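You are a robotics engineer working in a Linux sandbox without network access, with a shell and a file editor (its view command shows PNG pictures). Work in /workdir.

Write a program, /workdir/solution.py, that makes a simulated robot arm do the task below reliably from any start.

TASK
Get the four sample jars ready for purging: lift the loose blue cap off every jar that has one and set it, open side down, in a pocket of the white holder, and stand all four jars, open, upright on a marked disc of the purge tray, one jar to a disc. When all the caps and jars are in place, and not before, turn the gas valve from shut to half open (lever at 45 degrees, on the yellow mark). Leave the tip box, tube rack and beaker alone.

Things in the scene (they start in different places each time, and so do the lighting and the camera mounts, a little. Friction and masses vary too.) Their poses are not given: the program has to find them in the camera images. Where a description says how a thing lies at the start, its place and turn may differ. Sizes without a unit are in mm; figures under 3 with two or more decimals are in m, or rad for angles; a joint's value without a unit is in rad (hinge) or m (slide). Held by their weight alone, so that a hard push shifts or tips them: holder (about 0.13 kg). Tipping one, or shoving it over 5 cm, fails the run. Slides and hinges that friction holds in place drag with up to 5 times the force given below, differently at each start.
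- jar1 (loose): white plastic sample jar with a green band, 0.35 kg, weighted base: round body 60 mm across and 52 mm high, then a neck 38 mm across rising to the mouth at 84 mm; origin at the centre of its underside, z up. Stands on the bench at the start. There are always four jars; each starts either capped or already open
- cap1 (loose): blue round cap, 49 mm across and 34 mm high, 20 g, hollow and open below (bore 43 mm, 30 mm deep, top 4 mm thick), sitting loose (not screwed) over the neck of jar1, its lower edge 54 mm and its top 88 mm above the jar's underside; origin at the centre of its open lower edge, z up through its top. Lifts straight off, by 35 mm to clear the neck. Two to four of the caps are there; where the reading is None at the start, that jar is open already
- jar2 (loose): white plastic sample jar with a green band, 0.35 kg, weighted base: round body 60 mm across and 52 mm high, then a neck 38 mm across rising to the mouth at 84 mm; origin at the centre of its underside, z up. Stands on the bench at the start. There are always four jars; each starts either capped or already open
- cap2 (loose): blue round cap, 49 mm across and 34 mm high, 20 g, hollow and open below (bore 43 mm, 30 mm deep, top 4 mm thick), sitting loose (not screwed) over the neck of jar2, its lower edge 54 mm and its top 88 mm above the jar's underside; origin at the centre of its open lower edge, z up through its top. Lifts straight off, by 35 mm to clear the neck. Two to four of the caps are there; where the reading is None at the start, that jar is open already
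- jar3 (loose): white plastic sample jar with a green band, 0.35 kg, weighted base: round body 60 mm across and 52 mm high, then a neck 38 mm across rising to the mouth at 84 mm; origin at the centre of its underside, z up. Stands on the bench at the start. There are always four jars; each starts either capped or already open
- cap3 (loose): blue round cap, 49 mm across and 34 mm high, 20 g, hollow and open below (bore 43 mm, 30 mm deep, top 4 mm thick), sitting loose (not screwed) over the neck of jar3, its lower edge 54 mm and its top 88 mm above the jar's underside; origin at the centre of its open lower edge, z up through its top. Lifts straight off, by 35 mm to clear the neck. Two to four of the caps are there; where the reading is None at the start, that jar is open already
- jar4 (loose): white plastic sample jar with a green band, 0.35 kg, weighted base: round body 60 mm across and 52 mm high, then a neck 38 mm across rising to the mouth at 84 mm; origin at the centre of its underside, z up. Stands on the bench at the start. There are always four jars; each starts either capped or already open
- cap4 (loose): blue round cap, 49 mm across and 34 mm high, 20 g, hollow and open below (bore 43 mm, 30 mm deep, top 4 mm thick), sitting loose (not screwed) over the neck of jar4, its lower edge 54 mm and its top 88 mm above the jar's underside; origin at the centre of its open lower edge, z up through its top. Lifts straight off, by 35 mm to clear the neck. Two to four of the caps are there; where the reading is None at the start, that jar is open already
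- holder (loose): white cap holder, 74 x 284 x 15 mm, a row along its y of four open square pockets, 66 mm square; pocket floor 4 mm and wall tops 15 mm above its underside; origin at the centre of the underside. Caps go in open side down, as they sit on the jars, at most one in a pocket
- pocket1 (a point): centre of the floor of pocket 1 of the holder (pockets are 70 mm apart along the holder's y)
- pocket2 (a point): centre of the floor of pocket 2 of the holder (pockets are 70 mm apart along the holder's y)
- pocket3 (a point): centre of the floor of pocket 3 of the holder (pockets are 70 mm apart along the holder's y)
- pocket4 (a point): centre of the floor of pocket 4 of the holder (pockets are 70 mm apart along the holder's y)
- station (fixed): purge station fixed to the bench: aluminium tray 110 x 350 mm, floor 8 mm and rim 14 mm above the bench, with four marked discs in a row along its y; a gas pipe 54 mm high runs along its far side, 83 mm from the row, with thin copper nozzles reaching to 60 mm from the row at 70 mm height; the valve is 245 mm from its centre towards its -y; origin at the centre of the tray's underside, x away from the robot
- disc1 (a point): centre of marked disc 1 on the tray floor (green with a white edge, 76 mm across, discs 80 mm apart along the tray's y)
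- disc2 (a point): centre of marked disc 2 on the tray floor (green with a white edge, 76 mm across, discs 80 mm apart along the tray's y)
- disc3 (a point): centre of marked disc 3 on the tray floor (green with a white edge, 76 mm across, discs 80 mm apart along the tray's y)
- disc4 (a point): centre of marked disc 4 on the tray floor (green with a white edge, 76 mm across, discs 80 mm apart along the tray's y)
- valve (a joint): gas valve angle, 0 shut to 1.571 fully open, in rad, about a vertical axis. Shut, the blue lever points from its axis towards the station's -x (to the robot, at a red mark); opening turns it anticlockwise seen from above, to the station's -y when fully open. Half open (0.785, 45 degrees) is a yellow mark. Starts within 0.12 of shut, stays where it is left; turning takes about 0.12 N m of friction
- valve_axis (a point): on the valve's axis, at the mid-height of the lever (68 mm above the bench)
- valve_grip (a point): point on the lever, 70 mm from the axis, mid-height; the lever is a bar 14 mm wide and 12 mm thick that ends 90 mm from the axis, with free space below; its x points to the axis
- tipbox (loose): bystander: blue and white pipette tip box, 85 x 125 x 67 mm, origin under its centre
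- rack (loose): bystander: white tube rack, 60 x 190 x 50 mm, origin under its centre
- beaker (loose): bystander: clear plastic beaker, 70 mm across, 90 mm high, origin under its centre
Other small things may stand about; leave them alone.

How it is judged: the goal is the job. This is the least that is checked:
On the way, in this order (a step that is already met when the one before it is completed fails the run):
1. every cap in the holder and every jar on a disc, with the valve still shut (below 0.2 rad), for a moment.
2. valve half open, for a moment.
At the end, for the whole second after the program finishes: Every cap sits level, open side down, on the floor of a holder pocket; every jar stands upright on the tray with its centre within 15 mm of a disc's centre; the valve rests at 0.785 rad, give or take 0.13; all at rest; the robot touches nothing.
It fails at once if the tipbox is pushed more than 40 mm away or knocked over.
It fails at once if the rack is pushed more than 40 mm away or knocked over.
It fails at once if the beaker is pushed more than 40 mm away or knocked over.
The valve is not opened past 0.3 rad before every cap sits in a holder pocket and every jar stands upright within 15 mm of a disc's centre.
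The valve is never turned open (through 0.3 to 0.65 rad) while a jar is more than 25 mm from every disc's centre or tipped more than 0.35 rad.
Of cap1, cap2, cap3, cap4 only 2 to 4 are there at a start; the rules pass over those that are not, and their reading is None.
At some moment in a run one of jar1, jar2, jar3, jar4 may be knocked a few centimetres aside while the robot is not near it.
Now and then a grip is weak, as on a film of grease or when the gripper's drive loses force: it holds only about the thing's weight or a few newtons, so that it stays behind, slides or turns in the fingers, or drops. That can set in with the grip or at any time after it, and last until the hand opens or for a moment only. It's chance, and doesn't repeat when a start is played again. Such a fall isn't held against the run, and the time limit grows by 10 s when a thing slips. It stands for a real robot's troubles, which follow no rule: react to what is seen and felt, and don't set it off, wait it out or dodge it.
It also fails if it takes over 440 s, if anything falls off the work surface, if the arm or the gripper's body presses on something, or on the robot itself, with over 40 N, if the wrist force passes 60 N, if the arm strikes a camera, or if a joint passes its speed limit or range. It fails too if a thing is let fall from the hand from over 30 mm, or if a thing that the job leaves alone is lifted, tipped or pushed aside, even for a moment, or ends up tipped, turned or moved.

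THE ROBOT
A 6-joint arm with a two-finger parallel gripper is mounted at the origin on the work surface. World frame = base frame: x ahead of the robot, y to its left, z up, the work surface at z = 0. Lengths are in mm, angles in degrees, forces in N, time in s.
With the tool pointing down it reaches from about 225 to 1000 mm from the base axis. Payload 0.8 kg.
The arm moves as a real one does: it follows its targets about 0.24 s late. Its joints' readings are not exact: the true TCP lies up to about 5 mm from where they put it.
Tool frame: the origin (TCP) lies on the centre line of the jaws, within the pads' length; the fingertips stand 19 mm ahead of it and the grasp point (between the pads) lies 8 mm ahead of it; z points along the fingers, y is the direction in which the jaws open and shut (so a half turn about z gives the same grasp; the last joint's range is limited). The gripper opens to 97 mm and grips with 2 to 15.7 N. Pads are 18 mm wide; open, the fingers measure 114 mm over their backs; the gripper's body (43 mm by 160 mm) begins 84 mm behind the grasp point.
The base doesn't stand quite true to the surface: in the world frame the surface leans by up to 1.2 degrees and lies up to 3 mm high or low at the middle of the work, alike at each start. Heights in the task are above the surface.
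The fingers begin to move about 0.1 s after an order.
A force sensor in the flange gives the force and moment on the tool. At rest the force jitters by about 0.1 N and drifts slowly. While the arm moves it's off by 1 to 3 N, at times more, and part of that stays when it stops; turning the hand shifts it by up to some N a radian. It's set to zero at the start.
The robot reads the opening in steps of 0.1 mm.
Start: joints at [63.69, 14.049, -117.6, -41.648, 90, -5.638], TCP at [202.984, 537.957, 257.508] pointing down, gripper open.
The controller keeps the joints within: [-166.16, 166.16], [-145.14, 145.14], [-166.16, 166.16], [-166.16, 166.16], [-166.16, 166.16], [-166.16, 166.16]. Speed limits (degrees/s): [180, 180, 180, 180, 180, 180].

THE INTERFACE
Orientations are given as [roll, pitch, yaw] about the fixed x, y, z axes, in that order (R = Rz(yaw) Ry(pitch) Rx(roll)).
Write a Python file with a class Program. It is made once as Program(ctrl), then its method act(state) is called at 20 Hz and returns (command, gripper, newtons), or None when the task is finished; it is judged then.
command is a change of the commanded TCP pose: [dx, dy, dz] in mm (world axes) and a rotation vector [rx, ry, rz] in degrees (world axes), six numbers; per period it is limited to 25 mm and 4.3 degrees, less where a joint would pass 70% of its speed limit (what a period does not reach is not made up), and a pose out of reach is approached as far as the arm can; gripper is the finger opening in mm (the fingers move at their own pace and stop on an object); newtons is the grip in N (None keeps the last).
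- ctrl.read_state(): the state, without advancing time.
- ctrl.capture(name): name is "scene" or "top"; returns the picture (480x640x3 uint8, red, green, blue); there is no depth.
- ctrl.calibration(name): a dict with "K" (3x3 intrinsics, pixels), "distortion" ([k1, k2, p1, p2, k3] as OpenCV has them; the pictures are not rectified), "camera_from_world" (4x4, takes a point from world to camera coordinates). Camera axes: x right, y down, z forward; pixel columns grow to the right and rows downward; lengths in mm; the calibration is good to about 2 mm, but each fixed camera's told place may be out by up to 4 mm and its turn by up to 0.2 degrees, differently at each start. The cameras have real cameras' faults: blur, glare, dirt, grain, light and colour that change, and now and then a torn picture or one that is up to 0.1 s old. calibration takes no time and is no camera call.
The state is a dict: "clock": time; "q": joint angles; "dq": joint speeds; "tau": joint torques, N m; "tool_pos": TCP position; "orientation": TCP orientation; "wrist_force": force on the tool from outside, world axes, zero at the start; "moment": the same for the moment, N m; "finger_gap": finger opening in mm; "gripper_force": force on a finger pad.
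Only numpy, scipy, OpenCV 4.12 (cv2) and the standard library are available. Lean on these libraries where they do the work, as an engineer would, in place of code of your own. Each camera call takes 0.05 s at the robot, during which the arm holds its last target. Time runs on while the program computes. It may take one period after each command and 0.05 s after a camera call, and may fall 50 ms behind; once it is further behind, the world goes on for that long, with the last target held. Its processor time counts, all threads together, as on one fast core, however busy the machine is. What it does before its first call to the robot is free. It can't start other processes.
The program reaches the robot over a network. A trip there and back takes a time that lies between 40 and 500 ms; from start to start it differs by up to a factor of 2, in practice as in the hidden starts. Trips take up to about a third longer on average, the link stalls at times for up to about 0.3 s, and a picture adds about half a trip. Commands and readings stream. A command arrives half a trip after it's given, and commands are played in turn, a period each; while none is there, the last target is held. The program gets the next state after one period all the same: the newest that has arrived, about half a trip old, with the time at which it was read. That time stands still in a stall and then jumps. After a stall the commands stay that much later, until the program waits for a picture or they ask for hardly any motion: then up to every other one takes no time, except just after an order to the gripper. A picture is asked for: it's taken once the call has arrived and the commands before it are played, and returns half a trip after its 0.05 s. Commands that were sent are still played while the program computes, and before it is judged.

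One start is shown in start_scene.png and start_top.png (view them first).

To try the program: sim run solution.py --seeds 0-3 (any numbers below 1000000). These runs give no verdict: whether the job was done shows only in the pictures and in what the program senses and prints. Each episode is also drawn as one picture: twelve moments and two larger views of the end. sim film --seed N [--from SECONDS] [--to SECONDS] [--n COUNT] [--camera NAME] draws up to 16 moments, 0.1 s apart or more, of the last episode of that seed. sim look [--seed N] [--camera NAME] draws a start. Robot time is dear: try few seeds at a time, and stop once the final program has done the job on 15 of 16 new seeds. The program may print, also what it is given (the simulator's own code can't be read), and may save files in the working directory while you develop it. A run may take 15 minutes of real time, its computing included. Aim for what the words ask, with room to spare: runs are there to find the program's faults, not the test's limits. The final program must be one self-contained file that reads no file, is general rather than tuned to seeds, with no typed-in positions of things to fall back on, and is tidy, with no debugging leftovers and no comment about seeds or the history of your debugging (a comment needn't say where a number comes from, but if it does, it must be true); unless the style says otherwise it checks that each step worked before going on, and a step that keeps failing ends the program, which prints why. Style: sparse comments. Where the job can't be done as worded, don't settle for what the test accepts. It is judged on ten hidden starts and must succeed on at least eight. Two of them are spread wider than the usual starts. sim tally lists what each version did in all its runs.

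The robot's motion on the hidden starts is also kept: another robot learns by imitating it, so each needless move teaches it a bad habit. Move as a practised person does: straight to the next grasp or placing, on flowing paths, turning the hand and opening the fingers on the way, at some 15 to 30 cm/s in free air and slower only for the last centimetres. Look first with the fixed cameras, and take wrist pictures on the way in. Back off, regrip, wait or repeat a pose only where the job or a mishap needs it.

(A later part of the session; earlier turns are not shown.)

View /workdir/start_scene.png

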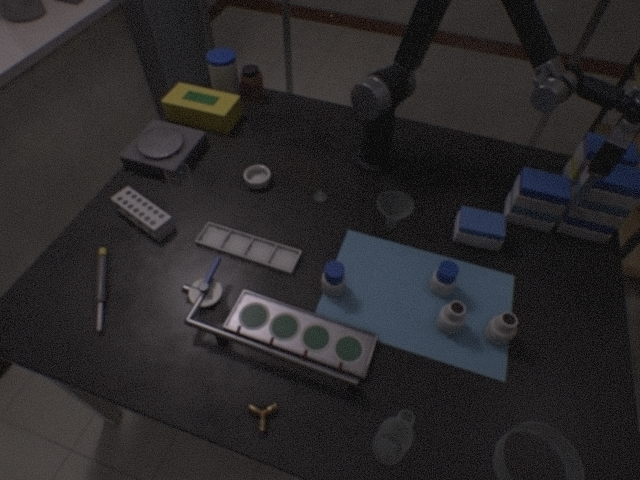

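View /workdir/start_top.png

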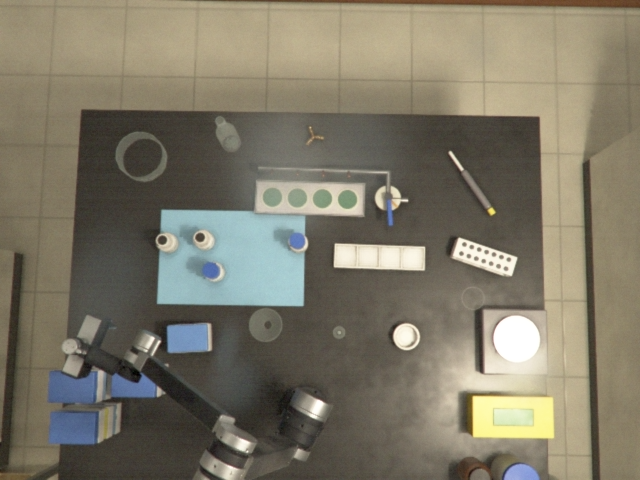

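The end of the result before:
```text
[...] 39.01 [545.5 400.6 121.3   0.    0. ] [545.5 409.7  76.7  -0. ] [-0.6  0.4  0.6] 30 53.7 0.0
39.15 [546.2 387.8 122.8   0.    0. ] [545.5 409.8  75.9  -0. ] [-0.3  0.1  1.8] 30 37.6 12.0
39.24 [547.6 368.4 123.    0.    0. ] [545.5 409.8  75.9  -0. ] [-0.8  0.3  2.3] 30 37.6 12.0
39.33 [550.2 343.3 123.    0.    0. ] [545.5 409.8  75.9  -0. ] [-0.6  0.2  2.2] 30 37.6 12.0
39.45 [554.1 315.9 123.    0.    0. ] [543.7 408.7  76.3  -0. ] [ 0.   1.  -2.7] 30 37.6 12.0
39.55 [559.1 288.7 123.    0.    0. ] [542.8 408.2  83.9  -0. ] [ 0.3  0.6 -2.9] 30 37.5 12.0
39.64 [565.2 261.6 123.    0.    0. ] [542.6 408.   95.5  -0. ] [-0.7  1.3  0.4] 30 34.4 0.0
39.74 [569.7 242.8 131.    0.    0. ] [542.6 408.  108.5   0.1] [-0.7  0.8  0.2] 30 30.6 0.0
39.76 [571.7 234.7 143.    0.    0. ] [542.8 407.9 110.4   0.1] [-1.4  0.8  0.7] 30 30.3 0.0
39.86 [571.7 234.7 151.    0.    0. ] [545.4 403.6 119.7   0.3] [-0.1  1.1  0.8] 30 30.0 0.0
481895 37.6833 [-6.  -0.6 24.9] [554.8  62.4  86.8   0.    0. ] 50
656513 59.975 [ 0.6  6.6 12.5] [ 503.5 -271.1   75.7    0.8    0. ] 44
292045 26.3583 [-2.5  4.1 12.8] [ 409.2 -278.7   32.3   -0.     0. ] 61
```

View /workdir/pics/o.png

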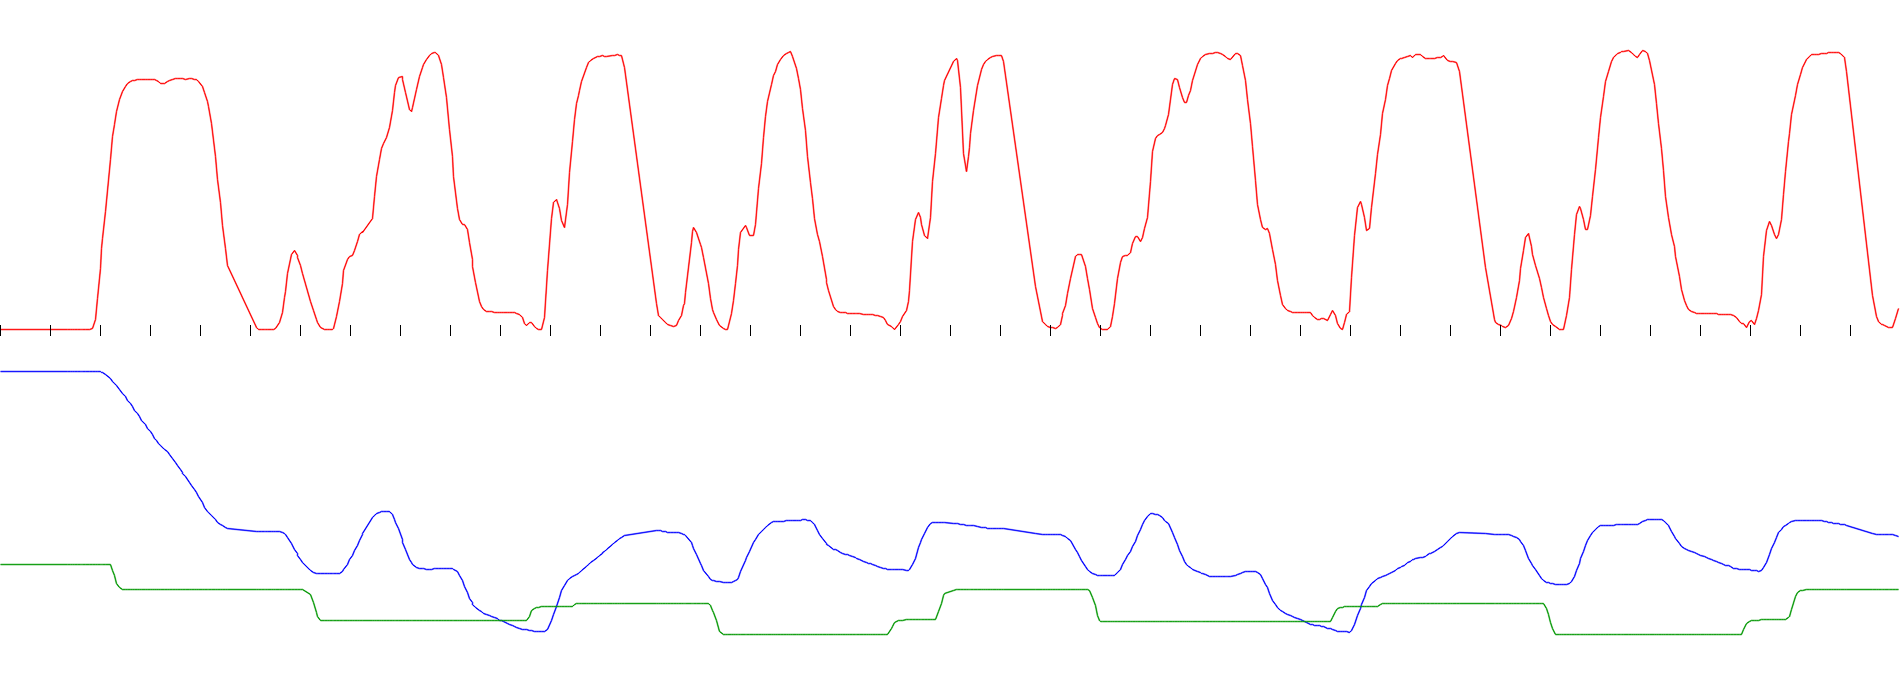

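```bash
cd /workdir; cat > ed.py <<'E'
s=open('solution.py').read()
def rep(a,b):
    global s
    assert s.count(a)==1,a
    s=s.replace(a,b)
def between(a,b,new):
    global s
    i=s.index(a);j=s.index(b,i);s=s[:i]+new+s[j:]
rep('0.015 * np.sign','0.025 * np.sign')
between('        setbacks, in_doubt, troubled = 0','    def next_jar','''        in_doubt, failures = False, 0
        for _ in range(MAX_STEPS):
            if in_doubt:
                yield from self.travel(self.home[:2], self.home[2] - GRASP_TO_TIP, CAP_GRIP.width + ROOM)
                yield from self.arm.hold(0.2)
                self.survey(bench.rediscover)
            try:
                cap_loose = any(cap.loose for cap in bench.caps)
                if cap_loose and (yield from self.rescue_cap()):
                    in_doubt, failures = True, 0
                    continue
                if not all(map(bench.on_disc, bench.jars)):
                    yield from self.serve(self.next_jar())
                elif cap_loose:
                    raise Failure("there is no room to turn a fallen cap upright")
                elif (yield from self.set_valve()):
                    print("Done: caps in the holder, jars on the discs, valve half open.")
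                    return
                in_doubt, failures = False, 0
            except Mishap as mishap:
                self.report(mishap)
                in_doubt, failures = mishap.needs_survey or failures > 0, failures + 1
                if failures == MAX_FAILURES:
                    raise Failure(f"a step keeps failing: {mishap}") from mishap
        raise Failure("things do not stay where they are put")

''')
rep('SEEN, FAINT =','MAX_STEPS, MAX_FAILURES = 26, 5\nSEEN, FAINT =')
rep('''    def view(self, name):''','''    def report(self, event):
        print(f"{self.arm.state['clock']:.1f} s: {event}")

    def view(self, name):''')
rep('''print(f"{arm.state['clock']:.1f} s: a jar has moved")''','self.report("a jar has moved")')
rep('''print(f"{self.arm.state['clock']:.1f} s: turning over a fallen cap")''','self.report("turning over a fallen cap")')
rep('''                if at_rest:
                    arm.state = self.ctrl.read_state()
                    arm.pose''','''                arm.state = self.ctrl.read_state()
                if calibrating and np.linalg.norm((arm.measured - arm.pose)[:3]) < 3:
                    arm.pose''')
s=s.replace('at_rest','calibrating')
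rep('last_held = source[:2]','last_held = source')
rep('last_held = arm.measured[:2]','last_held = arm.measured[:3] - (0, 0, grip.height)')
rep('needs_survey=distance(lost, source) > 15)','needs_survey=np.linalg.norm(lost - source) > 26)')
rep('''                    jar.xy, jar.base, jar.lean, jar.faint = lost, bench.floor(lost), bench.lean(lost, 70), False''','''                    jar.move_to(lost[:2], bench.floor(lost[:2]), bench.lean(lost[:2], 70))''')
rep('''jar.xy, jar.base, jar.lean, jar.faint = place, TRAY_FLOOR, None, False''','jar.move_to(place, TRAY_FLOOR)')
rep('''        jar.base, jar.lean, jar.faint = self.floor(pose[:2]), None, False
''','''        jar.move_to(pose[:2], self.floor(pose[:2]))
''')
rep('''else MOUTH.raised(self.base)
''','''else MOUTH.raised(self.base)

    def move_to(self, xy, base, lean=None):
        self.xy, self.base, self.lean, self.faint = xy, base, lean, False
''')
rep('HAND_SEEN_AT = np.array([0.0, 1.2])','HAND_SEEN_AT = np.array([0.0, 1.2])  # where the hand\'s top face shows, from the centre of the jaws')
rep('MM_PER_RAD = 220.0','MM_PER_RAD = 220.0  # weighs turning against travel')
open('solution.py','w').write(s)
E
python3 ed.py; awk 'length>120{print FILENAME": "FNR}' solution.py; python3 -m pyflakes solution.py 2>&1 | head; wc -l solution.py; sed -n 1,470p solution.py
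```

```bash
cd /workdir; sed -n '471,$p' solution.py
```

```text
975 solution.py
"""Uncap four sample jars, stand them on the purge tray, then open the gas valve half way.

Lengths are in mm and angles in rad. Heights are measured from the bench.
"""
from copy import copy
from dataclasses import dataclass, replace
from enum import IntEnum

import cv2
import numpy as np
from scipy import ndimage, optimize
from scipy.spatial import ConvexHull
from scipy.spatial.transform import Rotation

cv2.setNumThreads(1)

PERIOD = 0.05
BENCH = np.array([-0.00066, -0.00706, -1.57])  # bench z = BENCH . (x, y, 1), measured by touch
BASE_OFFSET = np.radians(0.45)  # true heading of the arm less its reading, measured from where things landed
WORK_X, WORK_Y = (230, 880), (-480, 620)

TCP_TO_GRASP, GRASP_TO_TIP, GRASP_TO_HAND_TOP = 8.0, 11.0, 160.0
HAND_SEEN_AT = np.array([0.0, 1.2])  # where the hand's top face shows, from the centre of the jaws
SPEED, GENTLE, CREEP, ACCELERATION = 280.0, 70.0, 17.0, 650.0
MM_PER_RAD = 220.0  # weighs turning against travel
GLIDE = 0.55  # slope at which a load comes down to its carrying height
CLEAR = 18.0  # height kept above obstacles
ROOM = 26.0  # how much wider than a thing the fingers open

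POCKET_FLOOR, TRAY_FLOOR, CAP_SEAT, JAR_TOP = 4.0, 8.0, 54.0, 88.0
HOLDER_HALF, TRAY_HALF = np.array([37.0, 142.0]), np.array([55.0, 175.0])
POCKETS = np.array([[0.0, y] for y in (-105, -35, 35, 105)])
DISCS = np.array([[0.0, y] for y in (-120, -40, 40, 120)])
VALVE_AXIS = np.array([0.0, -245.0])
LEVER_RADIUS, LEVER_HEIGHT, LEVER_WIDTH, HALF_OPEN = 70.0, 68.0, 14.0, np.pi / 4
MAX_STEPS, MAX_FAILURES = 26, 5
SEEN, FAINT = 0.2, 0.35  # outline scores


class Failure(Exception):
    """The job can't go on."""


class Mishap(Exception):
    """A step went wrong and has to be planned again."""

    def __init__(self, message, needs_survey=True):
        super().__init__(message)
        self.needs_survey = needs_survey


class Seen(IntEnum):
    AS_BELIEVED, MOVED, MISSING = range(3)


def unit(angle):
    return np.stack([np.cos(angle), np.sin(angle)], -1)


def distance(a, b):
    return np.linalg.norm(np.asarray(a)[..., :2] - np.asarray(b)[..., :2], axis=-1)


def placed(pose, points):
    """Points of a frame with pose (x, y, turn), in the world."""
    return pose[:2] + np.asarray(points) @ unit(pose[2] + np.array([0, np.pi / 2]))


def local(pose, points):
    return (np.asarray(points) - pose[:2]) @ unit(pose[2] + np.array([0, np.pi / 2])).T


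def grid(*axes):
    return np.stack(np.meshgrid(*axes, indexing="ij"), -1).reshape(-1, len(axes))


def around(pose, radius, step, turns=(0,)):
    span = np.arange(-radius, radius + step / 2, step)
    return np.r_[pose, 0][:3] + grid(span, span, turns)


# ---------------------------------------------------------------- seeing

@dataclass(frozen=True)
class Outline:
    """Edge points and outward normals of an upright solid, and the colour cue that is higher inside it."""
    cue: str
    points: np.ndarray
    normals: np.ndarray
    top: float
    bottom: float
    inside: float
    outside: float
    turns: bool = False

    def raised(self, height):
        return replace(self, top=self.top + height, bottom=self.bottom + height)


def circles(radius, count, centres=((0, 0),)):
    normals = unit((np.arange(count) + 0.5) * 2 * np.pi / count)
    return np.vstack([c + radius * normals for c in np.array(centres)]), np.tile(normals, (len(centres), 1))


def rectangle(half_x, half_y, xs, ys, sides=(-1, 1)):
    rows = [(s * half_x, y, s, 0) for y in ys for s in sides] + [(x, s * half_y, 0, s) for x in xs for s in (-1, 1)]
    return np.hsplit(np.array(rows, float), 2)


CAP = Outline("blue", *circles(24.5, 20), 34, 3, 9, 9)
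CAP_IN_POCKET = replace(CAP.raised(POCKET_FLOOR), bottom=13)
CAP_ON_END = replace(CAP, inside=4, outside=4)
CAP_ON_SIDE = Outline("blue", *rectangle(17, 24.5, (-11, -4, 4, 11), np.linspace(-18, 18, 6)), 34, 15, 4, 4, True)
MOUTH = Outline("dark", *circles(14.5, 16), 84, 84, 5, 2.5)
DISC_ROW = Outline("green", *circles(30, 8, DISCS), 8, 8, 8, 8, True)
HOLDER = Outline("white", *rectangle(37, 142, (-24, -8, 8, 24), np.linspace(-130, 130, 10)), 15, 15, 9, 9, True)
TIP_BOX = Outline("blue", *rectangle(42, 62, (-28, 0, 28), (-45, -15, 15, 45)), 67, 62, 12, 12, True)
LEVER = Outline("blue", *rectangle(0, 7, np.linspace(-84, -30, 10), ()), 74, 62, 5, 7)
HAND = Outline("white", *rectangle(21, 75, np.linspace(-14, 14, 5), (-66, -56, -46, -36, 36, 46, 56, 66), (1,)),
               0, 0, 4, 3)


class Camera:
    def __init__(self, calibration):
        self.K = np.array(calibration["K"], float)
        self.told = np.array(calibration["camera_from_world"], float)
        self.maps = cv2.initUndistortRectifyMap(self.K, np.array(calibration["distortion"], float), None, self.K,
                                                (640, 480), cv2.CV_32FC1)
        self.correct(np.zeros(6))

    def correct(self, error):
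        """Shift (mm) and turn (degrees) the camera from its told pose."""
        R = Rotation.from_rotvec(error[3:], degrees=True).as_matrix() @ self.told[:3, :3]
        self.place = error[:3] - self.told[:3, :3].T @ self.told[:3, 3]
        world_from_bench = np.eye(4)
        world_from_bench[:3, :3] = Rotation.from_euler("z", BASE_OFFSET).as_matrix()
        world_from_bench[2, [0, 1, 3]] = BENCH
        self.P = self.K @ np.c_[R, -R @ self.place] @ world_from_bench

    def project(self, points):
        points = np.asarray(points)
        return cv2.perspectiveTransform(points.reshape(-1, 1, 3), self.P).reshape(points.shape[:-1] + (2,))

    def locate(self, pixel, height):
        p = np.linalg.solve(np.c_[self.P[:, :2], self.P[:, 2] * height + self.P[:, 3]], np.r_[pixel, 1])
        return p[:2] / p[2]


class View:
    """One picture, turned into colour cues that depend little on exposure."""

    def __init__(self, camera, picture):
        self.camera = camera
        image = cv2.remap(picture.astype(np.float32), *camera.maps, cv2.INTER_LINEAR)
        r, g, b = cv2.split(cv2.GaussianBlur(image, (0, 0), 0.7))
        self.blue, grey = b, (r + g + b) / 3
        near, wide = cv2.GaussianBlur(grey, (0, 0), 2) + 15, cv2.blur(grey, (13, 13)) + 10
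        self.cues = {"blue": (b + 0.4 * r - 1.4 * g) / (0.2 * near), "green": (g - 0.6 * r - 0.4 * b) / (0.08 * near),
                     "dark": -grey / (0.35 * wide), "white": r / (0.3 * wide)}

    def contrast(self, shape, poses, reach=np.inf):
        """For each pose and edge point, the cue just inside less the cue just outside."""
        poses = np.atleast_2d(np.float32(poses))
        turn = np.exp(1j * poses[:, 2:])
        edge = poses[:, :1] + 1j * poses[:, 1:2] + turn * np.complex64(shape.points @ [1, 1j])
        normal = turn * np.complex64(shape.normals @ [1, 1j])
        facing = ((complex(*self.camera.place[:2]) - edge) * normal.conj()).real > 0
        height = np.where(facing, np.float32(shape.bottom), np.float32(shape.top))
        values = []
        for step in (-min(shape.inside, reach), min(shape.outside, reach)):
            p = edge + step * normal
            pixels = self.camera.project(np.float32(np.stack([p.real, p.imag, height], -1)))
            values.append(cv2.remap(self.cues[shape.cue], pixels, None, cv2.INTER_LINEAR))
        return values[0] - values[1]

    def score(self, shape, poses):
        """Near 1 where the whole outline shows, 0 or less where only part of it does."""
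        poses = np.atleast_2d(poses)
        parts = (np.tanh(self.contrast(shape, part)) for part in np.array_split(poses, len(poses) // 4000 + 1))
        return np.concatenate([d.mean(1) - 0.7 * d.std(1) for d in parts])

    def find(self, shape, poses):
        """The best of the poses, refined, with its score."""
        pose = poses[np.argmax(self.score(shape, poses))]
        for step in (1.5, 0.6, 0.2):
            trials = around(pose, 3 * step, step, np.arange(-3, 4) * step / 120 if shape.turns else (0,))
            pose = trials[np.argmax(np.tanh(self.contrast(shape, trials, max(3, 3 * step)) / 2).sum(1))]
        return self.score(shape, pose)[0], pose

    def attitude(self, xy, base):
        """Seen from above: how many quarter turns a cap is from upright, and its axis if it is on its side."""
        as_disc, centre = self.find(CAP_ON_END.raised(base), around(xy, 6, 2))
        as_box, box = self.find(CAP_ON_SIDE.raised(base), around(xy, 6, 2, np.radians(np.arange(0, 180, 10))))
        face = np.vstack([circles(radius, 24, [centre[:2]])[0] for radius in (4, 10, 14, 17.5)])
        pixels = self.camera.project(np.float32(np.c_[face, np.full(len(face), base + CAP.top)]))
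        shades = cv2.remap(self.blue, pixels[None], None, cv2.INTER_LINEAR)
        uneven = shades.std() > 0.09 * shades.mean()
        if as_box - as_disc > (-0.03 if uneven else 0.02):
            return 1, box[2]
        return (2 if uneven else 0), None


@dataclass
class Sighting:
    """One thing, as each camera finds it."""
    shape: Outline
    scores: np.ndarray
    poses: np.ndarray

    @classmethod
    def near(cls, views, shape, pose, radius):
        trials = around(pose, radius, 2, np.radians([-2, 0, 2]) if shape.turns else (0,))
        return cls(shape, *map(np.array, zip(*(view.find(shape, trials) for view in views))))

    @property
    def strength(self):
        return np.maximum(self.scores, 0).sum() if distance(*self.poses) < 9 else self.scores.max()

    @property
    def pose(self):
        return np.average(self.poses, axis=0, weights=np.maximum(self.scores, 0.02) ** 2 * [6, 1])


def search(views, shape, poses, count=1, slack=6):
    """Sightings at the best places, given a (top, scene) pair of views that may disagree by the slack."""
    top, scene = (view.score(shape, poses) for view in views)
    found = []
    for _ in range(count):
        best = poses[np.argmax(1.5 * np.maximum(top, 0) + np.maximum(scene, 0))]
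        found.append(Sighting.near(views, shape, best, slack))
        top[distance(poses, best) < 45] = scene[distance(poses, best) < 45] = -1
    return found


def triangulate(views, shape, poses, count, lifts):
    """Rows of (top score, scene score, xy, height of the underside) for things with this outline, best first."""
    top, scene = views
    guess = shape.raised(lifts.mean())
    scores = top.score(guess, poses)
    found = []
    for _ in range(count):
        best = poses[np.argmax(scores)]
        scores[distance(poses, best) < 35] = -1
        score, pose = top.find(guess, best[None])
        pixel = top.camera.project(np.r_[pose[:2], guess.top])
        places = np.array([top.camera.locate(pixel, shape.top + lift) for lift in lifts])
        fits = np.array([scene.score(shape.raised(lift), np.r_[xy, 0])[0] for xy, lift in zip(places, lifts)])
        good = fits > fits.max() - 0.05 if fits.max() > SEEN else np.abs(lifts) < 3
        found.append((score, fits.max(), places[good].mean(0), lifts[good].mean()))
    return sorted(found, key=lambda row: -row[0] - row[1])


@dataclass(eq=False)
class Jar:
    xy: np.ndarray
    capped: bool
    base: float = 0.0
    lean: float = None  # the direction in which it may be leaning
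    bias: np.ndarray = 0.0  # where it is, less where the scene camera alone puts it
    faint: bool = False  # glare hides it from the scene camera where it stands

    @property
    def shape(self):
        return CAP.raised(self.base + CAP_SEAT) if self.capped else MOUTH.raised(self.base)

    def move_to(self, xy, base, lean=None):
        self.xy, self.base, self.lean, self.faint = xy, base, lean, False


@dataclass(eq=False)
class Cap:
    """A cap that is off its jar."""
    xy: np.ndarray
    base: float = POCKET_FLOOR
    lean: float = None
    loose: bool = False
    checked: bool = False
    turns: int = 0  # quarter turns from upright
    axis: float = None  # the direction of its axis, if it lies on its side


class Bench:
    """What is known of the things on the bench."""

    def __init__(self, top, scene):
        self.cameras = top, scene
        self.pairs, self.hand_marks = [], []
        self.jars, self.caps, self.cap_count = [], [], 0
        self.station = self.holder = self.tip_box = self.area = self.first_scene = None
        self.valve_angle = 0.0

    @property
    def discs(self):
        return placed(self.station, DISCS)

    @property
    def pockets(self):
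        return placed(self.holder, POCKETS)

    @property
    def valve_axis(self):
        return placed(self.station, VALVE_AXIS)

    def lever_point(self, angle, radius=LEVER_RADIUS):
        return self.valve_axis - radius * unit(self.station[2] + angle)

    def floor(self, xy):
        return TRAY_FLOOR if np.all(np.abs(local(self.station, xy)) < TRAY_HALF) else 0.0

    def off_pocket(self, xy):
        """Offset from the nearest pocket, in the holder's frame."""
        return local(self.holder, xy) - POCKETS[np.argmin(distance(self.pockets, xy))]

    def lean(self, xy, reach):
        """The direction across the holder's wall or the tray's rim, if a thing seen here may be resting on one."""
        if np.all(np.abs(local(self.holder, xy)) < HOLDER_HALF + reach):
            return self.holder[2] + np.argmax(np.abs(self.off_pocket(xy))) * np.pi / 2
        beyond = np.abs(local(self.station, xy)) - TRAY_HALF
        if -35 < beyond.max() < reach:
            return self.station[2] + np.argmax(beyond) * np.pi / 2
        return None

    def on_disc(self, jar):
        return not jar.capped and distance(self.discs, jar.xy).min() < 10

    def open_ground(self):
        """Poses at which to look for jars and caps: not by the pipe or the valve, whose shadows look like mouths."""
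        poses = grid(np.arange(*WORK_X, 4.0), np.arange(*WORK_Y, 4.0), [0])
        by_pipe = np.all(np.abs(local(self.station, poses[:, :2]) - (88, -40)) < (44, 225), axis=1)
        return poses[~by_pipe & (distance(poses, self.valve_axis) > 66)]

    def discover(self, views):
        """Find everything in a first pair of views. Returns what could not be found, if anything."""
        poses = grid(np.arange(*WORK_X, 10.0), np.arange(-420, 330, 10.0), np.radians(np.arange(-45, 46, 5.0)))
        station, = search(views, DISC_ROW, poses[poses[:, 0] > 400], slack=18)
        if station.scores.min() < 0.7 * SEEN:
            return "the tray"
        self.pairs = []
        self.add_pairs(station, DISCS[[0, 3]], 0.7)
        self.align()
        self.station = Sighting.near(views, DISC_ROW, station.pose, 14).pose

        holder, = search(views, HOLDER, poses[np.abs(local(self.station, poses[:, :2])[:, 0]) > 85])
        if holder.scores.max() < 1.5 * SEEN:
            return "the holder"
        found = [s for shape in (CAP.raised(CAP_SEAT), MOUTH) for s in search(views, shape, self.open_ground(), 5)]
        *found, runner_up = sorted(found, key=lambda s: -s.strength)[:5]
        if found[3].strength < max(3 * SEEN, runner_up.strength + SEEN / 2):
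            return "four jars"
        for s in found + [holder]:
            if s.scores.min() > 1.5 * SEEN:
                self.add_pairs(s, [(0, 0)], 0.8 if s.shape is MOUTH else 2.0)
        self.align()

        self.station = Sighting.near(views, DISC_ROW, self.station, 6).pose
        self.holder = Sighting.near(views, HOLDER, holder.pose, 6).pose
        found = [Sighting.near(views, s.shape, s.pose, 6) for s in found]
        self.jars = [Jar(s.pose[:2], s.shape is not MOUTH, bias=np.clip(s.pose - s.poses[1], -4, 4)[:2],
                         faint=s.scores[1] < FAINT) for s in found]
        self.first_scene = views[1]
        self.cap_count = sum(jar.capped for jar in self.jars)
        score, self.valve_angle = self.read_valve(views, np.arange(-0.25, 0.25, 0.005))
        if score < SEEN:
            return "the valve's lever"
        poses = grid(np.arange(200, 700, 12.0), np.arange(*WORK_Y, 12.0), np.radians(np.arange(-90, 90, 15.0)))
        box, = search(views, TIP_BOX, poses)
        self.tip_box = box.pose if box.scores.max() > SEEN else None
        self.area = ConvexHull(np.vstack([[j.xy for j in self.jars], self.discs, self.pockets])).equations
        return None

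    def rediscover(self, views):
        """Find the holder, caps and jars afresh after a mishap. Returns what could not be found, if anything."""
        poses = around(self.holder, 48, 6, np.radians(np.arange(-16, 17, 4)))
        holder, = search(views, HOLDER, poses)
        if holder.scores.max() > SEEN and distance(placed(holder.pose, POCKETS), self.pockets).max() > 4:
            self.holder = holder.pose
        poses = self.open_ground()
        blue = triangulate(views, CAP, poses, self.cap_count + 2, np.arange(-6.0, 96, 2))[:self.cap_count]
        if any(above + aside < 2.5 * SEEN for above, aside, _, _ in blue):
            return "every cap"

        jars, caps = [], []
        for _, aside, xy, base in blue:
            if abs(base - self.floor(xy) - CAP_SEAT) < 9:
                jars.append(Jar(xy, True, self.floor(xy), faint=aside < FAINT))
                continue
            caps.append(self.judge_cap(views[0], xy, base))
            beneath = min(self.jars, key=lambda jar: distance(jar.xy, xy))
            if base > CAP_SEAT and distance(beneath.xy, xy) < 40:
                jars.append(replace(beneath, capped=False))
        for above, aside, xy, base in triangulate(views, MOUTH, poses, 7, np.arange(-4.0, 22, 1)):
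            unmoved = any(distance(xy, jar.xy) < 7 and jar.lean is None for jar in self.jars)
            if above + max(aside, 0) > (2 if unmoved else 4) * SEEN and all(distance(xy, j.xy) > 30 for j in jars):
                lean = None if unmoved else self.lean(xy, 60)
                jars.append(Jar(xy, False, self.floor(xy) if lean is None else max(base, 0), lean, faint=aside < FAINT))
        if len(jars) < 4:
            return "four upright jars"
        self.jars, self.caps = jars[:4], caps
        return None

    def judge_cap(self, top, xy, base):
        """A cap counts as placed only if the hand set it there; one that fell may be resting on a wall."""
        known = next((cap for cap in self.caps if not cap.loose and distance(cap.xy, xy) < 12), None)
        offset = np.abs(self.off_pocket(xy)).max()
        if known and known.checked and offset < 9:
            return known
        turns, axis = top.attitude(xy, base)
        if known and not turns and offset < 5.5:
            return Cap(xy, checked=True)
        lean = self.lean(xy, 28)
        if lean is None and base < 22:
            base = self.floor(xy)
        else:
            base = max(base - (10 if turns == 1 else 5), POCKET_FLOOR)  # a tilted cap needs a deeper grip
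        return Cap(xy, base, lean, loose=True, turns=turns, axis=axis)

    def add_pairs(self, sighting, points, spread):
        height = sighting.shape.top
        for point in points:
            pixels = [camera.project(np.r_[placed(pose, point), height])
                      for camera, pose in zip(self.cameras, sighting.poses)]
            self.pairs.append((*pixels, height, spread))

    def align(self):
        """Correct both cameras so that they agree with each other and with where the hand was seen."""
        top, scene = self.cameras
        prior = np.tile([2.5, 2.5, 2.5, 0.1, 0.1, 0.1], 2)

        def residuals(error):
            top.correct(error[:6] * prior[:6])
            scene.correct(error[6:] * prior[6:])
            return np.concatenate([error]
                                  + [(top.locate(a, h) - scene.locate(b, h)) / spread for a, b, h, spread in self.pairs]
                                  + [(scene.locate(pixel, p[2]) - p[:2]) / 0.6 for pixel, p in self.hand_marks])

        residuals(optimize.least_squares(residuals, np.zeros(12), method="lm", ftol=1e-3).x)

    def calibrate_on_hand(self, view, hand):
        """Tie the cameras to the arm by the bright top face of the hand, which must be at rest."""
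        height = hand[2] + GRASP_TO_HAND_TOP
        score, pose = view.find(HAND.raised(height), around(hand[[0, 1, 3]], 12, 1.5))
        if score < 1.5 * SEEN:
            return
        self.hand_marks = [(view.camera.project(np.r_[pose[:2], height]), np.r_[hand[:2] + HAND_SEEN_AT, height])]
        top = self.cameras[0]
        before = copy(top)
        self.align()

        def corrected(xy):
            return top.locate(before.project(np.r_[xy, 40]), 40)

        for thing in self.jars + self.caps:
            thing.xy = corrected(thing.xy)
        for frame in (self.station, self.holder):
            origin, ahead = map(corrected, placed(frame, [(0, 0), (100, 0)]))
            frame[:] = *origin, np.arctan2(*(ahead - origin)[::-1])

    def read_valve(self, views, angles):
        poses = grid(*self.valve_axis[:, None], self.station[2] + angles)
        scores = np.mean([view.score(LEVER, poses) for view in views], 0)
        return scores.max(), np.median(angles[scores > scores.max() - 0.1])

    def hidden(self, hand, point):
        """Whether the hand or the arm may stand between the scene camera and a point."""
        camera = self.cameras[1]
        corners = placed(hand[[0, 1, 3]], grid([-25, 25], [-82, 82]))
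        parts = ([(*c, hand[2] + h) for c in corners for h in (-GRASP_TO_TIP, GRASP_TO_HAND_TOP)],
                 [(*(hand[:2] * share + c), hand[2] + h) for c in grid([-50, 50], [-50, 50])
                  for share, h in ((1, 160), (1, 280), (0.6, 230), (0.3, 700))])
        pixel = tuple(camera.project(point))
```

```text
        return any(cv2.pointPolygonTest(cv2.convexHull(camera.project(np.float32(part))), pixel, True) > -14
                   for part in parts)

    def follow(self, view, jar):
        """Look for a jar where it should be, then nearby, and take note of where it is."""
        bias = jar.bias if jar.capped else 0
        score, pose = view.find(jar.shape, around(jar.xy, 8, 2))
        shift = distance(pose[:2] + bias, jar.xy)
        if score > SEEN and shift < 10:
            if jar.lean is None and not jar.faint and (shift > 4 or not jar.capped):
                jar.xy = pose[:2] + bias
            return Seen.AS_BELIEVED

        poses = around(jar.xy, 132, 4)
        poses = poses[distance(poses[:, None], [j.xy for j in self.jars if j is not jar]).min(1) > 52]
        for cap in self.caps:
            lookalike = view.camera.locate(view.camera.project(np.r_[cap.xy, cap.base + CAP.top]), jar.shape.top)
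            poses = poses[distance(poses, lookalike) > 20]
        novelty = view.score(jar.shape, poses) - np.maximum(self.first_scene.score(jar.shape, poses), 0)
        score, pose = view.find(jar.shape, poses[[np.argmax(novelty)]])
        if novelty.max() < SEEN or score < FAINT:
            return Seen.AS_BELIEVED if jar.faint else Seen.MISSING
        jar.move_to(pose[:2], self.floor(pose[:2]))
        jar.xy = view.find(jar.shape, around(pose, 8, 2))[1][:2] + bias
        return Seen.MOVED

    def check(self, view, hand, needed):
        """Compare a scene view with what is believed. The needed things must show; others may be hidden."""
        seen = [Seen.AS_BELIEVED]
        for jar in self.jars:
            if jar in needed:
                seen.append(self.follow(view, jar))
            elif not self.hidden(hand, np.r_[jar.xy, 86]) and self.follow(view, jar) == Seen.MOVED:
                seen.append(Seen.MOVED)
        for cap in self.caps:
            if not (cap.checked or cap.loose) and (cap in needed or not self.hidden(hand, np.r_[cap.xy, 30])):
                score, pose = view.find(CAP_IN_POCKET, around(cap.xy, 8, 2))
                cap.checked = score > SEEN and np.abs(self.off_pocket(pose[:2])).max() < 8.5
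                seen.append(Seen.AS_BELIEVED if cap.checked else Seen.MISSING)
        return max(seen)

    def obstacles(self, without=None):
        """Rows of x, y, radius and height."""
        rows = [(*j.xy, 30, j.base + JAR_TOP) for j in self.jars if j is not without]
        rows += [(*c.xy, 25, c.base + (49 if c.turns == 1 else CAP.top)) for c in self.caps if c is not without]
        rows += [(*p, 9, 62) for p in placed(self.station, grid([83], np.linspace(-245, 180, 18)))]
        rows += [(*p, 6, 75) for p in placed(self.station, DISCS + (66, 0))]
        rows += [(*self.valve_axis, 45, 80)]
        rows += [(*self.lever_point(self.valve_angle, r), 9, 74) for r in (55, 70, 83)]
        if self.tip_box is not None:
            rows += [(*p, 18, 67) for p in placed(self.tip_box, grid([-28, 0, 28], [-48, -16, 16, 48]))]
        return np.array(rows)

    def clear_spot(self, cap):
        """A place on the bare bench with room for the hand to lean over to either side, or None."""
        spots = grid(np.arange(*WORK_X, 15.0), np.arange(*WORK_Y, 15.0))
        depth = -(spots @ self.area[:, :2].T + self.area[:, 2]).max(1)
        obstacles = self.obstacles(cap)
        half = np.where(obstacles[:, 3:] > 50, (85, 135), (50, 40))
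        best, best_merit = None, -np.inf
        for xy, inside in zip(spots[depth > 0], depth[depth > 0]):
            if np.linalg.norm(xy) < 460 or self.floor(xy) or self.lean(xy, 60) is not None:
                continue
            beyond = np.abs(local(np.r_[xy, np.arctan2(xy[1], xy[0])], obstacles[:, :2])) - half
            room = (beyond.max(1) - obstacles[:, 2]).min()
            merit = min(room, 40) + min(inside, 40) - 0.1 * distance(xy, cap.xy)
            if room > 12 and merit > best_merit:
                best, best_merit = xy, merit
        return best


# ---------------------------------------------------------------- planning

def route(start, goal, obstacles, radius, low, area=None):
    """A path (x, y, height) for something of the given radius that rises, crosses over and sinks.

    It crosses at the height `low` or, where it must, over obstacles. Given an area (half-planes) to stay in,
    it is a load's path: it bends around them if it can, and keeps low so that a drop does little harm.
    Returns the cost and the path.
    """
    start, goal = np.array(start, float), np.array(goal, float)
    u = np.linspace(0, 1, 41)[:, None]
    chord = goal[:2] - start[:2]
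    length = max(np.linalg.norm(chord), 1e-6)
    bends = np.zeros((1, 2)) if area is None else grid(*[np.linspace(-0.6, 0.6, 13)] * 2)
    sideways = bends @ np.hstack([3 * u * (1 - u) ** 2, 3 * u ** 2 * (1 - u)]).T
    curves = start[:2] + u * chord + sideways[..., None] * (chord[1], -chord[0])
    steps = np.linalg.norm(np.diff(curves, axis=1), axis=2)

    gaps = distance(curves[:, :, None], obstacles) - obstacles[:, 2] - radius
    margins = np.clip(np.minimum(gaps[0, 0], gaps[0, -1]) - 2, 0, 14)
    heights = np.where(gaps < margins, obstacles[:, 3] + CLEAR, low).max(2)
    heights = np.maximum(heights, low)
    costs = steps.sum(1) + 4 * (heights.max(1) - low)
    if area is not None:
        outside = (curves @ area[:, :2].T + area[:, 2]).max(2)
        costs += 10 * np.maximum(outside.max(1) - 15, 0) + np.maximum(outside + 35, 0).mean(1)
    best = np.argmin(costs)

    needed = ndimage.maximum_filter1d(heights[best], 3)
    needed[[0, -1]] = np.maximum(needed[[0, -1]], (start[2], goal[2]))
    along = u[:, 0] * length
    outline = np.vstack([np.c_[along, needed], [[0, -1000], [length, -1000]]])
    ridge = np.sort(ConvexHull(outline / (length, 1)).vertices)[:-2]
    profile = np.interp(along, along[ridge], needed[ridge])
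    if area is not None:
        ahead = np.maximum.accumulate(needed[::-1])[::-1]
        profile = np.minimum(profile, np.maximum.accumulate(ahead + GLIDE * along) - GLIDE * along)
    return costs[best], np.vstack([start, np.c_[curves[best], profile], goal])


def timed(poses, speed=SPEED, first=(0, SPEED), last=(0, SPEED)):
    """Round the corners of a chain of poses and sample it once a period.

    `first` and `last` are the length and the speed of slow stretches at the ends.
    """
    scale = np.array([1, 1, 1, MM_PER_RAD, MM_PER_RAD])
    points = np.asarray(poses) * scale
    along = np.r_[0, np.cumsum(np.linalg.norm(np.diff(points, axis=0), axis=1))]
    if along[-1] < 0.5:
        return points[-1:] / scale
    even = np.linspace(0, along[-1], int(along[-1] * 2) + 3)
    points = np.stack([np.interp(even, along, column) for column in points.T], 1)
    padded = np.pad(points, ((80, 80), (0, 0)), "reflect", reflect_type="odd")
    points = ndimage.gaussian_filter1d(padded, 20, axis=0)[80:-80]

    steps = np.maximum(np.linalg.norm(np.diff(points, axis=0), axis=1), 1e-6)
    along = np.r_[0, np.cumsum(steps)]
    bend = np.linalg.norm(np.gradient(np.gradient(points, along, axis=0), along, axis=0), axis=1)
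    limit = np.minimum(speed ** 2, ACCELERATION / np.maximum(bend, 1e-9))
    for within, slow in ((along < first[0], first[1]), (along > along[-1] - last[0], last[1])):
        limit[within] = np.minimum(limit[within], slow ** 2)
    limit[[0, -1]] = 0
    ramp = 2 * ACCELERATION * along
    limit = np.minimum(np.minimum.accumulate(limit - ramp) + ramp,
                       np.minimum.accumulate((limit + ramp)[::-1])[::-1] - ramp)
    speeds = np.sqrt(np.maximum(limit, 0))
    times = np.r_[0, np.cumsum(2 * steps / (speeds[1:] + speeds[:-1]))]
    ticks = np.linspace(0, times[-1], int(times[-1] / PERIOD) + 2)
    samples = np.stack([np.interp(ticks, times, column) for column in points.T], 1)
    samples = ndimage.uniform_filter1d(np.pad(samples, ((1, 1), (0, 0)), "edge"), 3, axis=0, mode="nearest")
    return samples[1:] / scale


# ---------------------------------------------------------------- moving

def orientation(pose):
    return Rotation.from_euler("xyz", [np.pi, pose[4], pose[3]])


def tcp(pose):
    grasp = pose[:3] + (0, 0, BENCH @ np.r_[pose[:2], 1])
    return grasp - orientation(pose).apply([0, 0, TCP_TO_GRASP])


class Arm:
    """Streams commands. A pose is the grasp point's x, y and height, then the hand's yaw and pitch."""

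    def __init__(self):
        self.state = self.pose = None
        self.gap, self.newtons = 97.0, 10.0
        self.alarmed = False

    @property
    def measured(self):
        turn = Rotation.from_euler("xyz", self.state["orientation"], degrees=True)
        grasp = self.state["tool_pos"] + turn.apply([0, 0, TCP_TO_GRASP])
        _, pitch, yaw = turn.as_euler("xyz")
        return np.r_[grasp[:2], grasp[2] - BENCH @ np.r_[grasp[:2], 1], yaw, pitch]

    def step(self, pose):
        turn = (orientation(pose) * orientation(self.pose).inv()).as_rotvec(degrees=True)
        command = np.r_[tcp(pose) - tcp(self.pose), turn]
        self.pose = np.array(pose, float)
        return command, self.gap, self.newtons

    def hold(self, seconds):
        for _ in range(round(seconds / PERIOD)):
            yield self.step(self.pose)

    def move(self, poses, watch=None, **pace):
        """Run through the poses. If `watch` returns True on the way, back off upwards and set `alarmed`."""
        self.alarmed = False
        for pose in timed(np.vstack([self.pose, poses]), **pace):
            velocity = pose - self.pose
            yield self.step(pose)
            if watch and watch():
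                self.alarmed = True
                yield from self.back_off(velocity)
                return

    def back_off(self, velocity):
        for share, rise in zip((0.8, 0.6, 0.4, 0.2, 0, 0, 0), (3, 5, 6, 6, 5, 3, 1)):
            change = velocity * share
            change[2] = rise
            yield self.step(self.pose + change)


@dataclass(frozen=True)
class Grip:
    """How a thing is held and carried."""
    width: float
    height: float  # of the grasp point above the thing's underside
    overlap: float  # of the fingers with the thing
    newtons: float
    lift: float  # the part of the lift that is taken gently
    carry: float  # the underside's height in free air


CAP_GRIP = Grip(width=49, height=28, overlap=17, newtons=7, lift=30, carry=52)
JAR_GRIP = Grip(width=38, height=75, overlap=20, newtons=12, lift=8, carry=48)


class Program:
    def __init__(self, ctrl):
        self.ctrl = ctrl
        self.arm = Arm()
        self.bench = Bench(*(Camera(ctrl.calibration(name)) for name in ("top", "scene")))
        self.home = self.begun = None
        self.script = self.run()

    def act(self, state):
        self.arm.state = state
        try:
            return next(self.script, None)
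        except Failure as failure:
            print("Stopped:", failure)
            return None

    def report(self, event):
        print(f"{self.arm.state['clock']:.1f} s: {event}")

    def view(self, name):
        return View(self.bench.cameras[name == "scene"], self.ctrl.capture(name))

    def survey(self, find):
        for _ in range(6):
            missing = find((self.view("top"), self.view("scene")))
            if not missing:
                return
        raise Failure(f"can't find {missing} in the pictures")

    def run(self):
        bench = self.bench
        self.survey(bench.discover)
        self.home = self.arm.pose = self.arm.measured
        in_doubt, failures = False, 0
        for _ in range(MAX_STEPS):
            if in_doubt:
                yield from self.travel(self.home[:2], self.home[2] - GRASP_TO_TIP, CAP_GRIP.width + ROOM)
                yield from self.arm.hold(0.2)
                self.survey(bench.rediscover)
            try:
                cap_loose = any(cap.loose for cap in bench.caps)
                if cap_loose and (yield from self.rescue_cap()):
                    in_doubt, failures = True, 0
                    continue
                if not all(map(bench.on_disc, bench.jars)):
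                    yield from self.serve(self.next_jar())
                elif cap_loose:
                    raise Failure("there is no room to turn a fallen cap upright")
                elif (yield from self.set_valve()):
                    print("Done: caps in the holder, jars on the discs, valve half open.")
                    return
                in_doubt, failures = False, 0
            except Mishap as mishap:
                self.report(mishap)
                in_doubt, failures = mishap.needs_survey or failures > 0, failures + 1
                if failures == MAX_FAILURES:
                    raise Failure(f"a step keeps failing: {mishap}") from mishap
        raise Failure("things do not stay where they are put")

    def next_jar(self):
        """Jars that are askew on the tray come first, then the one begun, then the one with the easiest way."""
        bench = self.bench

        def rank(jar):
            disc = self.free_disc(jar)
            cost = np.inf if disc is None else route(np.r_[jar.xy, 0], np.r_[disc, 0], bench.obstacles(jar), 30,
                                                     JAR_GRIP.carry, bench.area)[0]
            return disc is None, distance(bench.discs, jar.xy).min() > 68, jar is not self.begun, cost

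        self.begun = min((jar for jar in bench.jars if not bench.on_disc(jar)), key=rank)
        if self.free_disc(self.begun) is None:
            raise Failure("no disc is free")
        return self.begun

    def free_disc(self, jar):
        """The disc to fill: the one the jar is at, or the farthest free one, so that later jars need not pass it."""
        bench = self.bench
        others = [thing.xy for thing in bench.jars + bench.caps if thing is not jar]
        free = bench.discs[distance(bench.discs[:, None], others).min(1) > 66]
        if not len(free):
            return None
        away = distance(free, jar.xy)
        return free[np.argmin(away) if away.min() < 50 else np.argmax(away)]

    def free_pocket(self, xy, cap=None):
        """The pocket to fill: the one the cap is at, or the farthest of the near ones that will be needed."""
        bench = self.bench
        others = [c for c in bench.caps if c is not cap]
        free = [p for p in bench.pockets if all(distance(p, c.xy) > 52 for c in others)]
        if not free:
            raise Failure("no pocket is free")
        free.sort(key=lambda p: distance(p, xy))
        return free[0] if distance(free[0], xy) < 50 else free[:bench.cap_count - sum(not c.loose for c in others)][-1]

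    def path(self, points, lift, yaw):
        """Poses along a route, turning the hand while it crosses."""
        share = np.r_[0, np.linspace(0, 1, len(points) - 2), 1][:, None]
        return np.c_[points + (0, 0, lift), self.arm.pose[3:] + share * ((yaw, 0) - self.arm.pose[3:])]

    def travel(self, xy, tips, gap, yaw=0.0, **options):
        """Take the empty hand to a place, with the fingertips at the given height, opening it on the way."""
        arm = self.arm
        start = arm.pose[:3] - (0, 0, GRASP_TO_TIP)
        _, points = route(start, np.r_[xy, tips], self.bench.obstacles(), max(gap, arm.gap) / 2 + 12, 64)
        for command in arm.move(self.path(points, GRASP_TO_TIP, yaw), **options):
            yield command
            if distance(arm.pose, start) > min(40, distance(xy, start) / 2 - 1):
                arm.gap = gap

    def look(self, needed):
        """Check the bench with the scene camera until a picture brings no surprise; rise if the hand hides a thing."""
        arm, bench = self.arm, self.bench
        calibrating, risen = not bench.hand_marks, False
        if calibrating:
            yield from arm.hold(0.45)
        for _ in range(5):
            view = self.view("scene")
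            seen = bench.check(view, arm.pose, needed)
            if seen == Seen.AS_BELIEVED:
                arm.state = self.ctrl.read_state()
                if calibrating and np.linalg.norm((arm.measured - arm.pose)[:3]) < 3:
                    arm.pose = arm.measured
                    bench.calibrate_on_hand(view, arm.pose)
                return view
            if seen == Seen.MOVED:
                self.report("a jar has moved")
            elif risen:
                break
            else:
                calibrating, risen = False, True
                yield from arm.move([arm.pose + (0, 0, 120, 0, 0)])
                yield from arm.hold(0.2)
        raise Mishap("a jar or a cap is not where it should be")

    def serve(self, jar):
        """Take the cap off a jar or, if it is open, stand it on a disc."""
        bench = self.bench
        grip = CAP_GRIP if jar.capped else JAR_GRIP
        yield from self.travel(jar.xy, jar.base + JAR_TOP + CLEAR, grip.width + ROOM)
        yield from self.look([jar])
        source = np.r_[jar.xy, jar.base + (CAP_SEAT if jar.capped else 0)]
        place = self.free_pocket(jar.xy) if jar.capped else self.free_disc(jar)
        if place is None:
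            return
        yield from self.grasp(source, grip, jar)
        if jar.capped:
            lost = yield from self.carry(source, np.r_[place, POCKET_FLOOR], grip, bench.obstacles())
            if lost is not None:
                raise Mishap("a cap slipped", needs_survey=np.linalg.norm(lost - source) > 26)
            jar.capped = jar.faint = False
            bench.caps.append(Cap(place))
        else:
            lost = yield from self.carry(source, np.r_[place, TRAY_FLOOR], grip, bench.obstacles(jar))
            if lost is not None:
                if distance(lost, source) > 15:
                    jar.move_to(lost[:2], bench.floor(lost[:2]), bench.lean(lost[:2], 70))
                raise Mishap("a jar slipped", needs_survey=jar.lean is not None or bench.on_disc(jar))
            jar.move_to(place, TRAY_FLOOR)

    def rescue_cap(self):
        """Put a fallen cap in a pocket, or right it if there is room to. Returns whether one was handled."""
        bench = self.bench
        cap = min((cap for cap in bench.caps if cap.loose), key=lambda cap: cap.turns)
        place = bench.clear_spot(cap) if cap.turns else self.free_pocket(cap.xy, cap)
        if place is None:
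            return False
        source, goal = np.r_[cap.xy, cap.base], np.r_[place, 0 if cap.turns else POCKET_FLOOR]
        yield from self.grasp(source, CAP_GRIP, cap)
        heading = np.arctan2(place[1], place[0])
        yaw = heading + np.copysign(np.pi / 2, self.arm.pose[3] - heading) if cap.turns else 0.0
        if (yield from self.carry(source, goal, CAP_GRIP, bench.obstacles(cap), yaw)) is not None:
            raise Mishap("a cap slipped")
        bench.caps[bench.caps.index(cap)] = Cap(place, goal[2], loose=cap.turns > 0)
        if cap.turns:
            self.report("turning over a fallen cap")
            yield from self.turn_cap(place, cap.turns)
        return True

    def turn_cap(self, xy, turns):
        """Turn the cap between the fingers by quarter turns: grip it leaning one way, set it down leaning the other."""
        arm = self.arm
        yaw, lean = arm.pose[3], np.pi / 4

        def leaning(centre, pitch):
            pose = np.r_[xy, centre, yaw, pitch]
            pose[:3] -= orientation(pose).apply([0, 0, 6])
            return pose

        centres = [17.0, 24.5, 17.0][-turns - 1:]
        for before, after in zip(centres, centres[1:]):
            arm.gap = CAP_GRIP.width + ROOM
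            yield from arm.move([leaning(before + 6, 0), leaning(before, -lean)], speed=200, last=(12, GENTLE))
            arm.gap = CAP_GRIP.width - 8
            yield from arm.hold(0.35)
            yield from arm.move([leaning(42, -lean), leaning(42, lean), leaning(after + 1, lean)], speed=200,
                                last=(10, CREEP))
            yield from arm.hold(0.15)
            arm.gap = CAP_GRIP.width + ROOM
            yield from arm.hold(0.25)
        yield from arm.move([leaning(70, lean), leaning(110, 0)], speed=200)

    def grasp_yaw(self, thing, gap, tips):
        """A yaw at which the open fingers clear the neighbours and, closing, straighten a leaning thing."""
        if isinstance(thing, Cap) and thing.turns == 1:
            return (thing.axis + np.pi / 2) % np.pi - np.pi / 2
        obstacles = self.bench.obstacles(thing)
        obstacles = obstacles[obstacles[:, 3] > tips - 4]
        obstacles = obstacles[distance(obstacles, thing.xy) > 25]
        yaws = np.radians(np.arange(-90, 91, 10))
        fingers = thing.xy + (gap / 2 + 4) * unit(yaws[:, None] + (np.pi / 2, -np.pi / 2))
        room = (distance(fingers[:, :, None], obstacles) - obstacles[:, 2]).min((1, 2))
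        wish = 0 if thing.lean is None else np.abs(np.sin(yaws - thing.lean))
        return yaws[np.argmax(np.minimum(room, 10) + 4 * wish - 0.5 * np.abs(yaws))]

    def pressing(self):
        """A watch for moves in which the hand should touch nothing."""
        rest = self.arm.state["wrist_force"][2]
        return lambda: self.arm.state["wrist_force"][2] - rest > 14

    def grasp(self, source, grip, thing):
        arm = self.arm
        gap, tips = grip.width + ROOM, source[2] + grip.height - GRASP_TO_TIP
        unsure = isinstance(thing, Cap) or thing.lean is not None or thing.faint
        yield from self.travel(source[:2], tips, gap, self.grasp_yaw(thing, gap, tips), watch=self.pressing(),
                               last=(grip.overlap + 8, CREEP) if unsure else (12, GENTLE))
        if arm.alarmed:
            raise Mishap("the fingers ran into something")
        arm.gap, arm.newtons = grip.width - 8, grip.newtons
        yield from arm.hold(0.25)

    def carry(self, source, goal, grip, obstacles, yaw=0.0):
        """Lift what is held, set it down at the goal and let go. Returns None, or where it was lost."""
        arm, area = self.arm, self.bench.area
        closed_by = arm.state["clock"] + 1.3
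        last_held = source

        def watch():
            nonlocal last_held
            spare = arm.state["finger_gap"] - grip.width
            if abs(spare) < 3 and arm.state["gripper_force"] > 0.2:
                last_held = arm.measured[:3] - (0, 0, grip.height)
            return spare < -5 or (spare > 10 and arm.state["clock"] > closed_by)

        # The creep gives time to notice a loss before the shut fingers can press hard on the fallen thing.
        _, points = route(source, goal, obstacles, 30, grip.carry, area)
        yield from arm.move(self.path(points, grip.height, yaw), first=(grip.lift, GENTLE),
                            last=(grip.overlap, CREEP), watch=watch)
        wrong_hold = arm.alarmed
        if arm.alarmed and arm.state["finger_gap"] < grip.width:
            return last_held
        if wrong_hold:
            _, points = route(arm.pose[:3] - (0, 0, grip.height), source, obstacles, 30, grip.carry, area)
            yield from arm.move(self.path(points, grip.height, yaw), last=(grip.overlap, CREEP))
        yield from arm.hold(0.1)
        arm.gap = grip.width + (ROOM if wrong_hold else 12)
        yield from arm.hold(0.15)
        if wrong_hold:
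            raise Mishap("the hand had a wrong hold and put the thing back")
        return None

    def set_valve(self):
        """Check that all is in place and turn the lever. Returns whether the job is seen to be done."""
        arm, bench = self.arm, self.bench
        hover = LEVER_HEIGHT + 50
        yield from self.travel(bench.lever_point(bench.valve_angle), hover - GRASP_TO_TIP, 40,
                               bench.station[2] + bench.valve_angle)
        for _ in range(5):
            view = yield from self.look(bench.jars + bench.caps)
            if not all(map(bench.on_disc, bench.jars)):
                return False
            score, angle = bench.read_valve([view], np.arange(-0.3, 1.7, 0.005))
            if score > SEEN and abs(angle - bench.valve_angle) > 0.075:
                bench.valve_angle = angle
            if abs(bench.valve_angle - HALF_OPEN) <= 0.075:
                return True
            end = HALF_OPEN + 0.025 * np.sign(HALF_OPEN - bench.valve_angle)  # the arm lags under the valve's drag
            arc = np.array([(*bench.lever_point(a), LEVER_HEIGHT + 1, bench.station[2] + a, 0)
                            for a in np.linspace(bench.valve_angle, end, 20)])
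            yield from arm.move([arc[0] + (0, 0, 40, 0, 0), arc[0]], last=(12, GENTLE), watch=self.pressing())
            if arm.alarmed:
                continue
            arm.gap, arm.newtons = 6, 12
            yield from arm.hold(0.25)
            yield from arm.move(arc, speed=150)
            yield from arm.hold(0.3)
            if abs(arm.state["finger_gap"] - LEVER_WIDTH) < 4:
                bench.valve_angle = HALF_OPEN
            arm.gap = 44
            yield from arm.hold(0.15)
            yield from arm.move([arc[-1] + (0, 0, hover - LEVER_HEIGHT, 0, 0)])
            yield from arm.hold(0.15)
        raise Failure("the valve does not come to rest half open")
```

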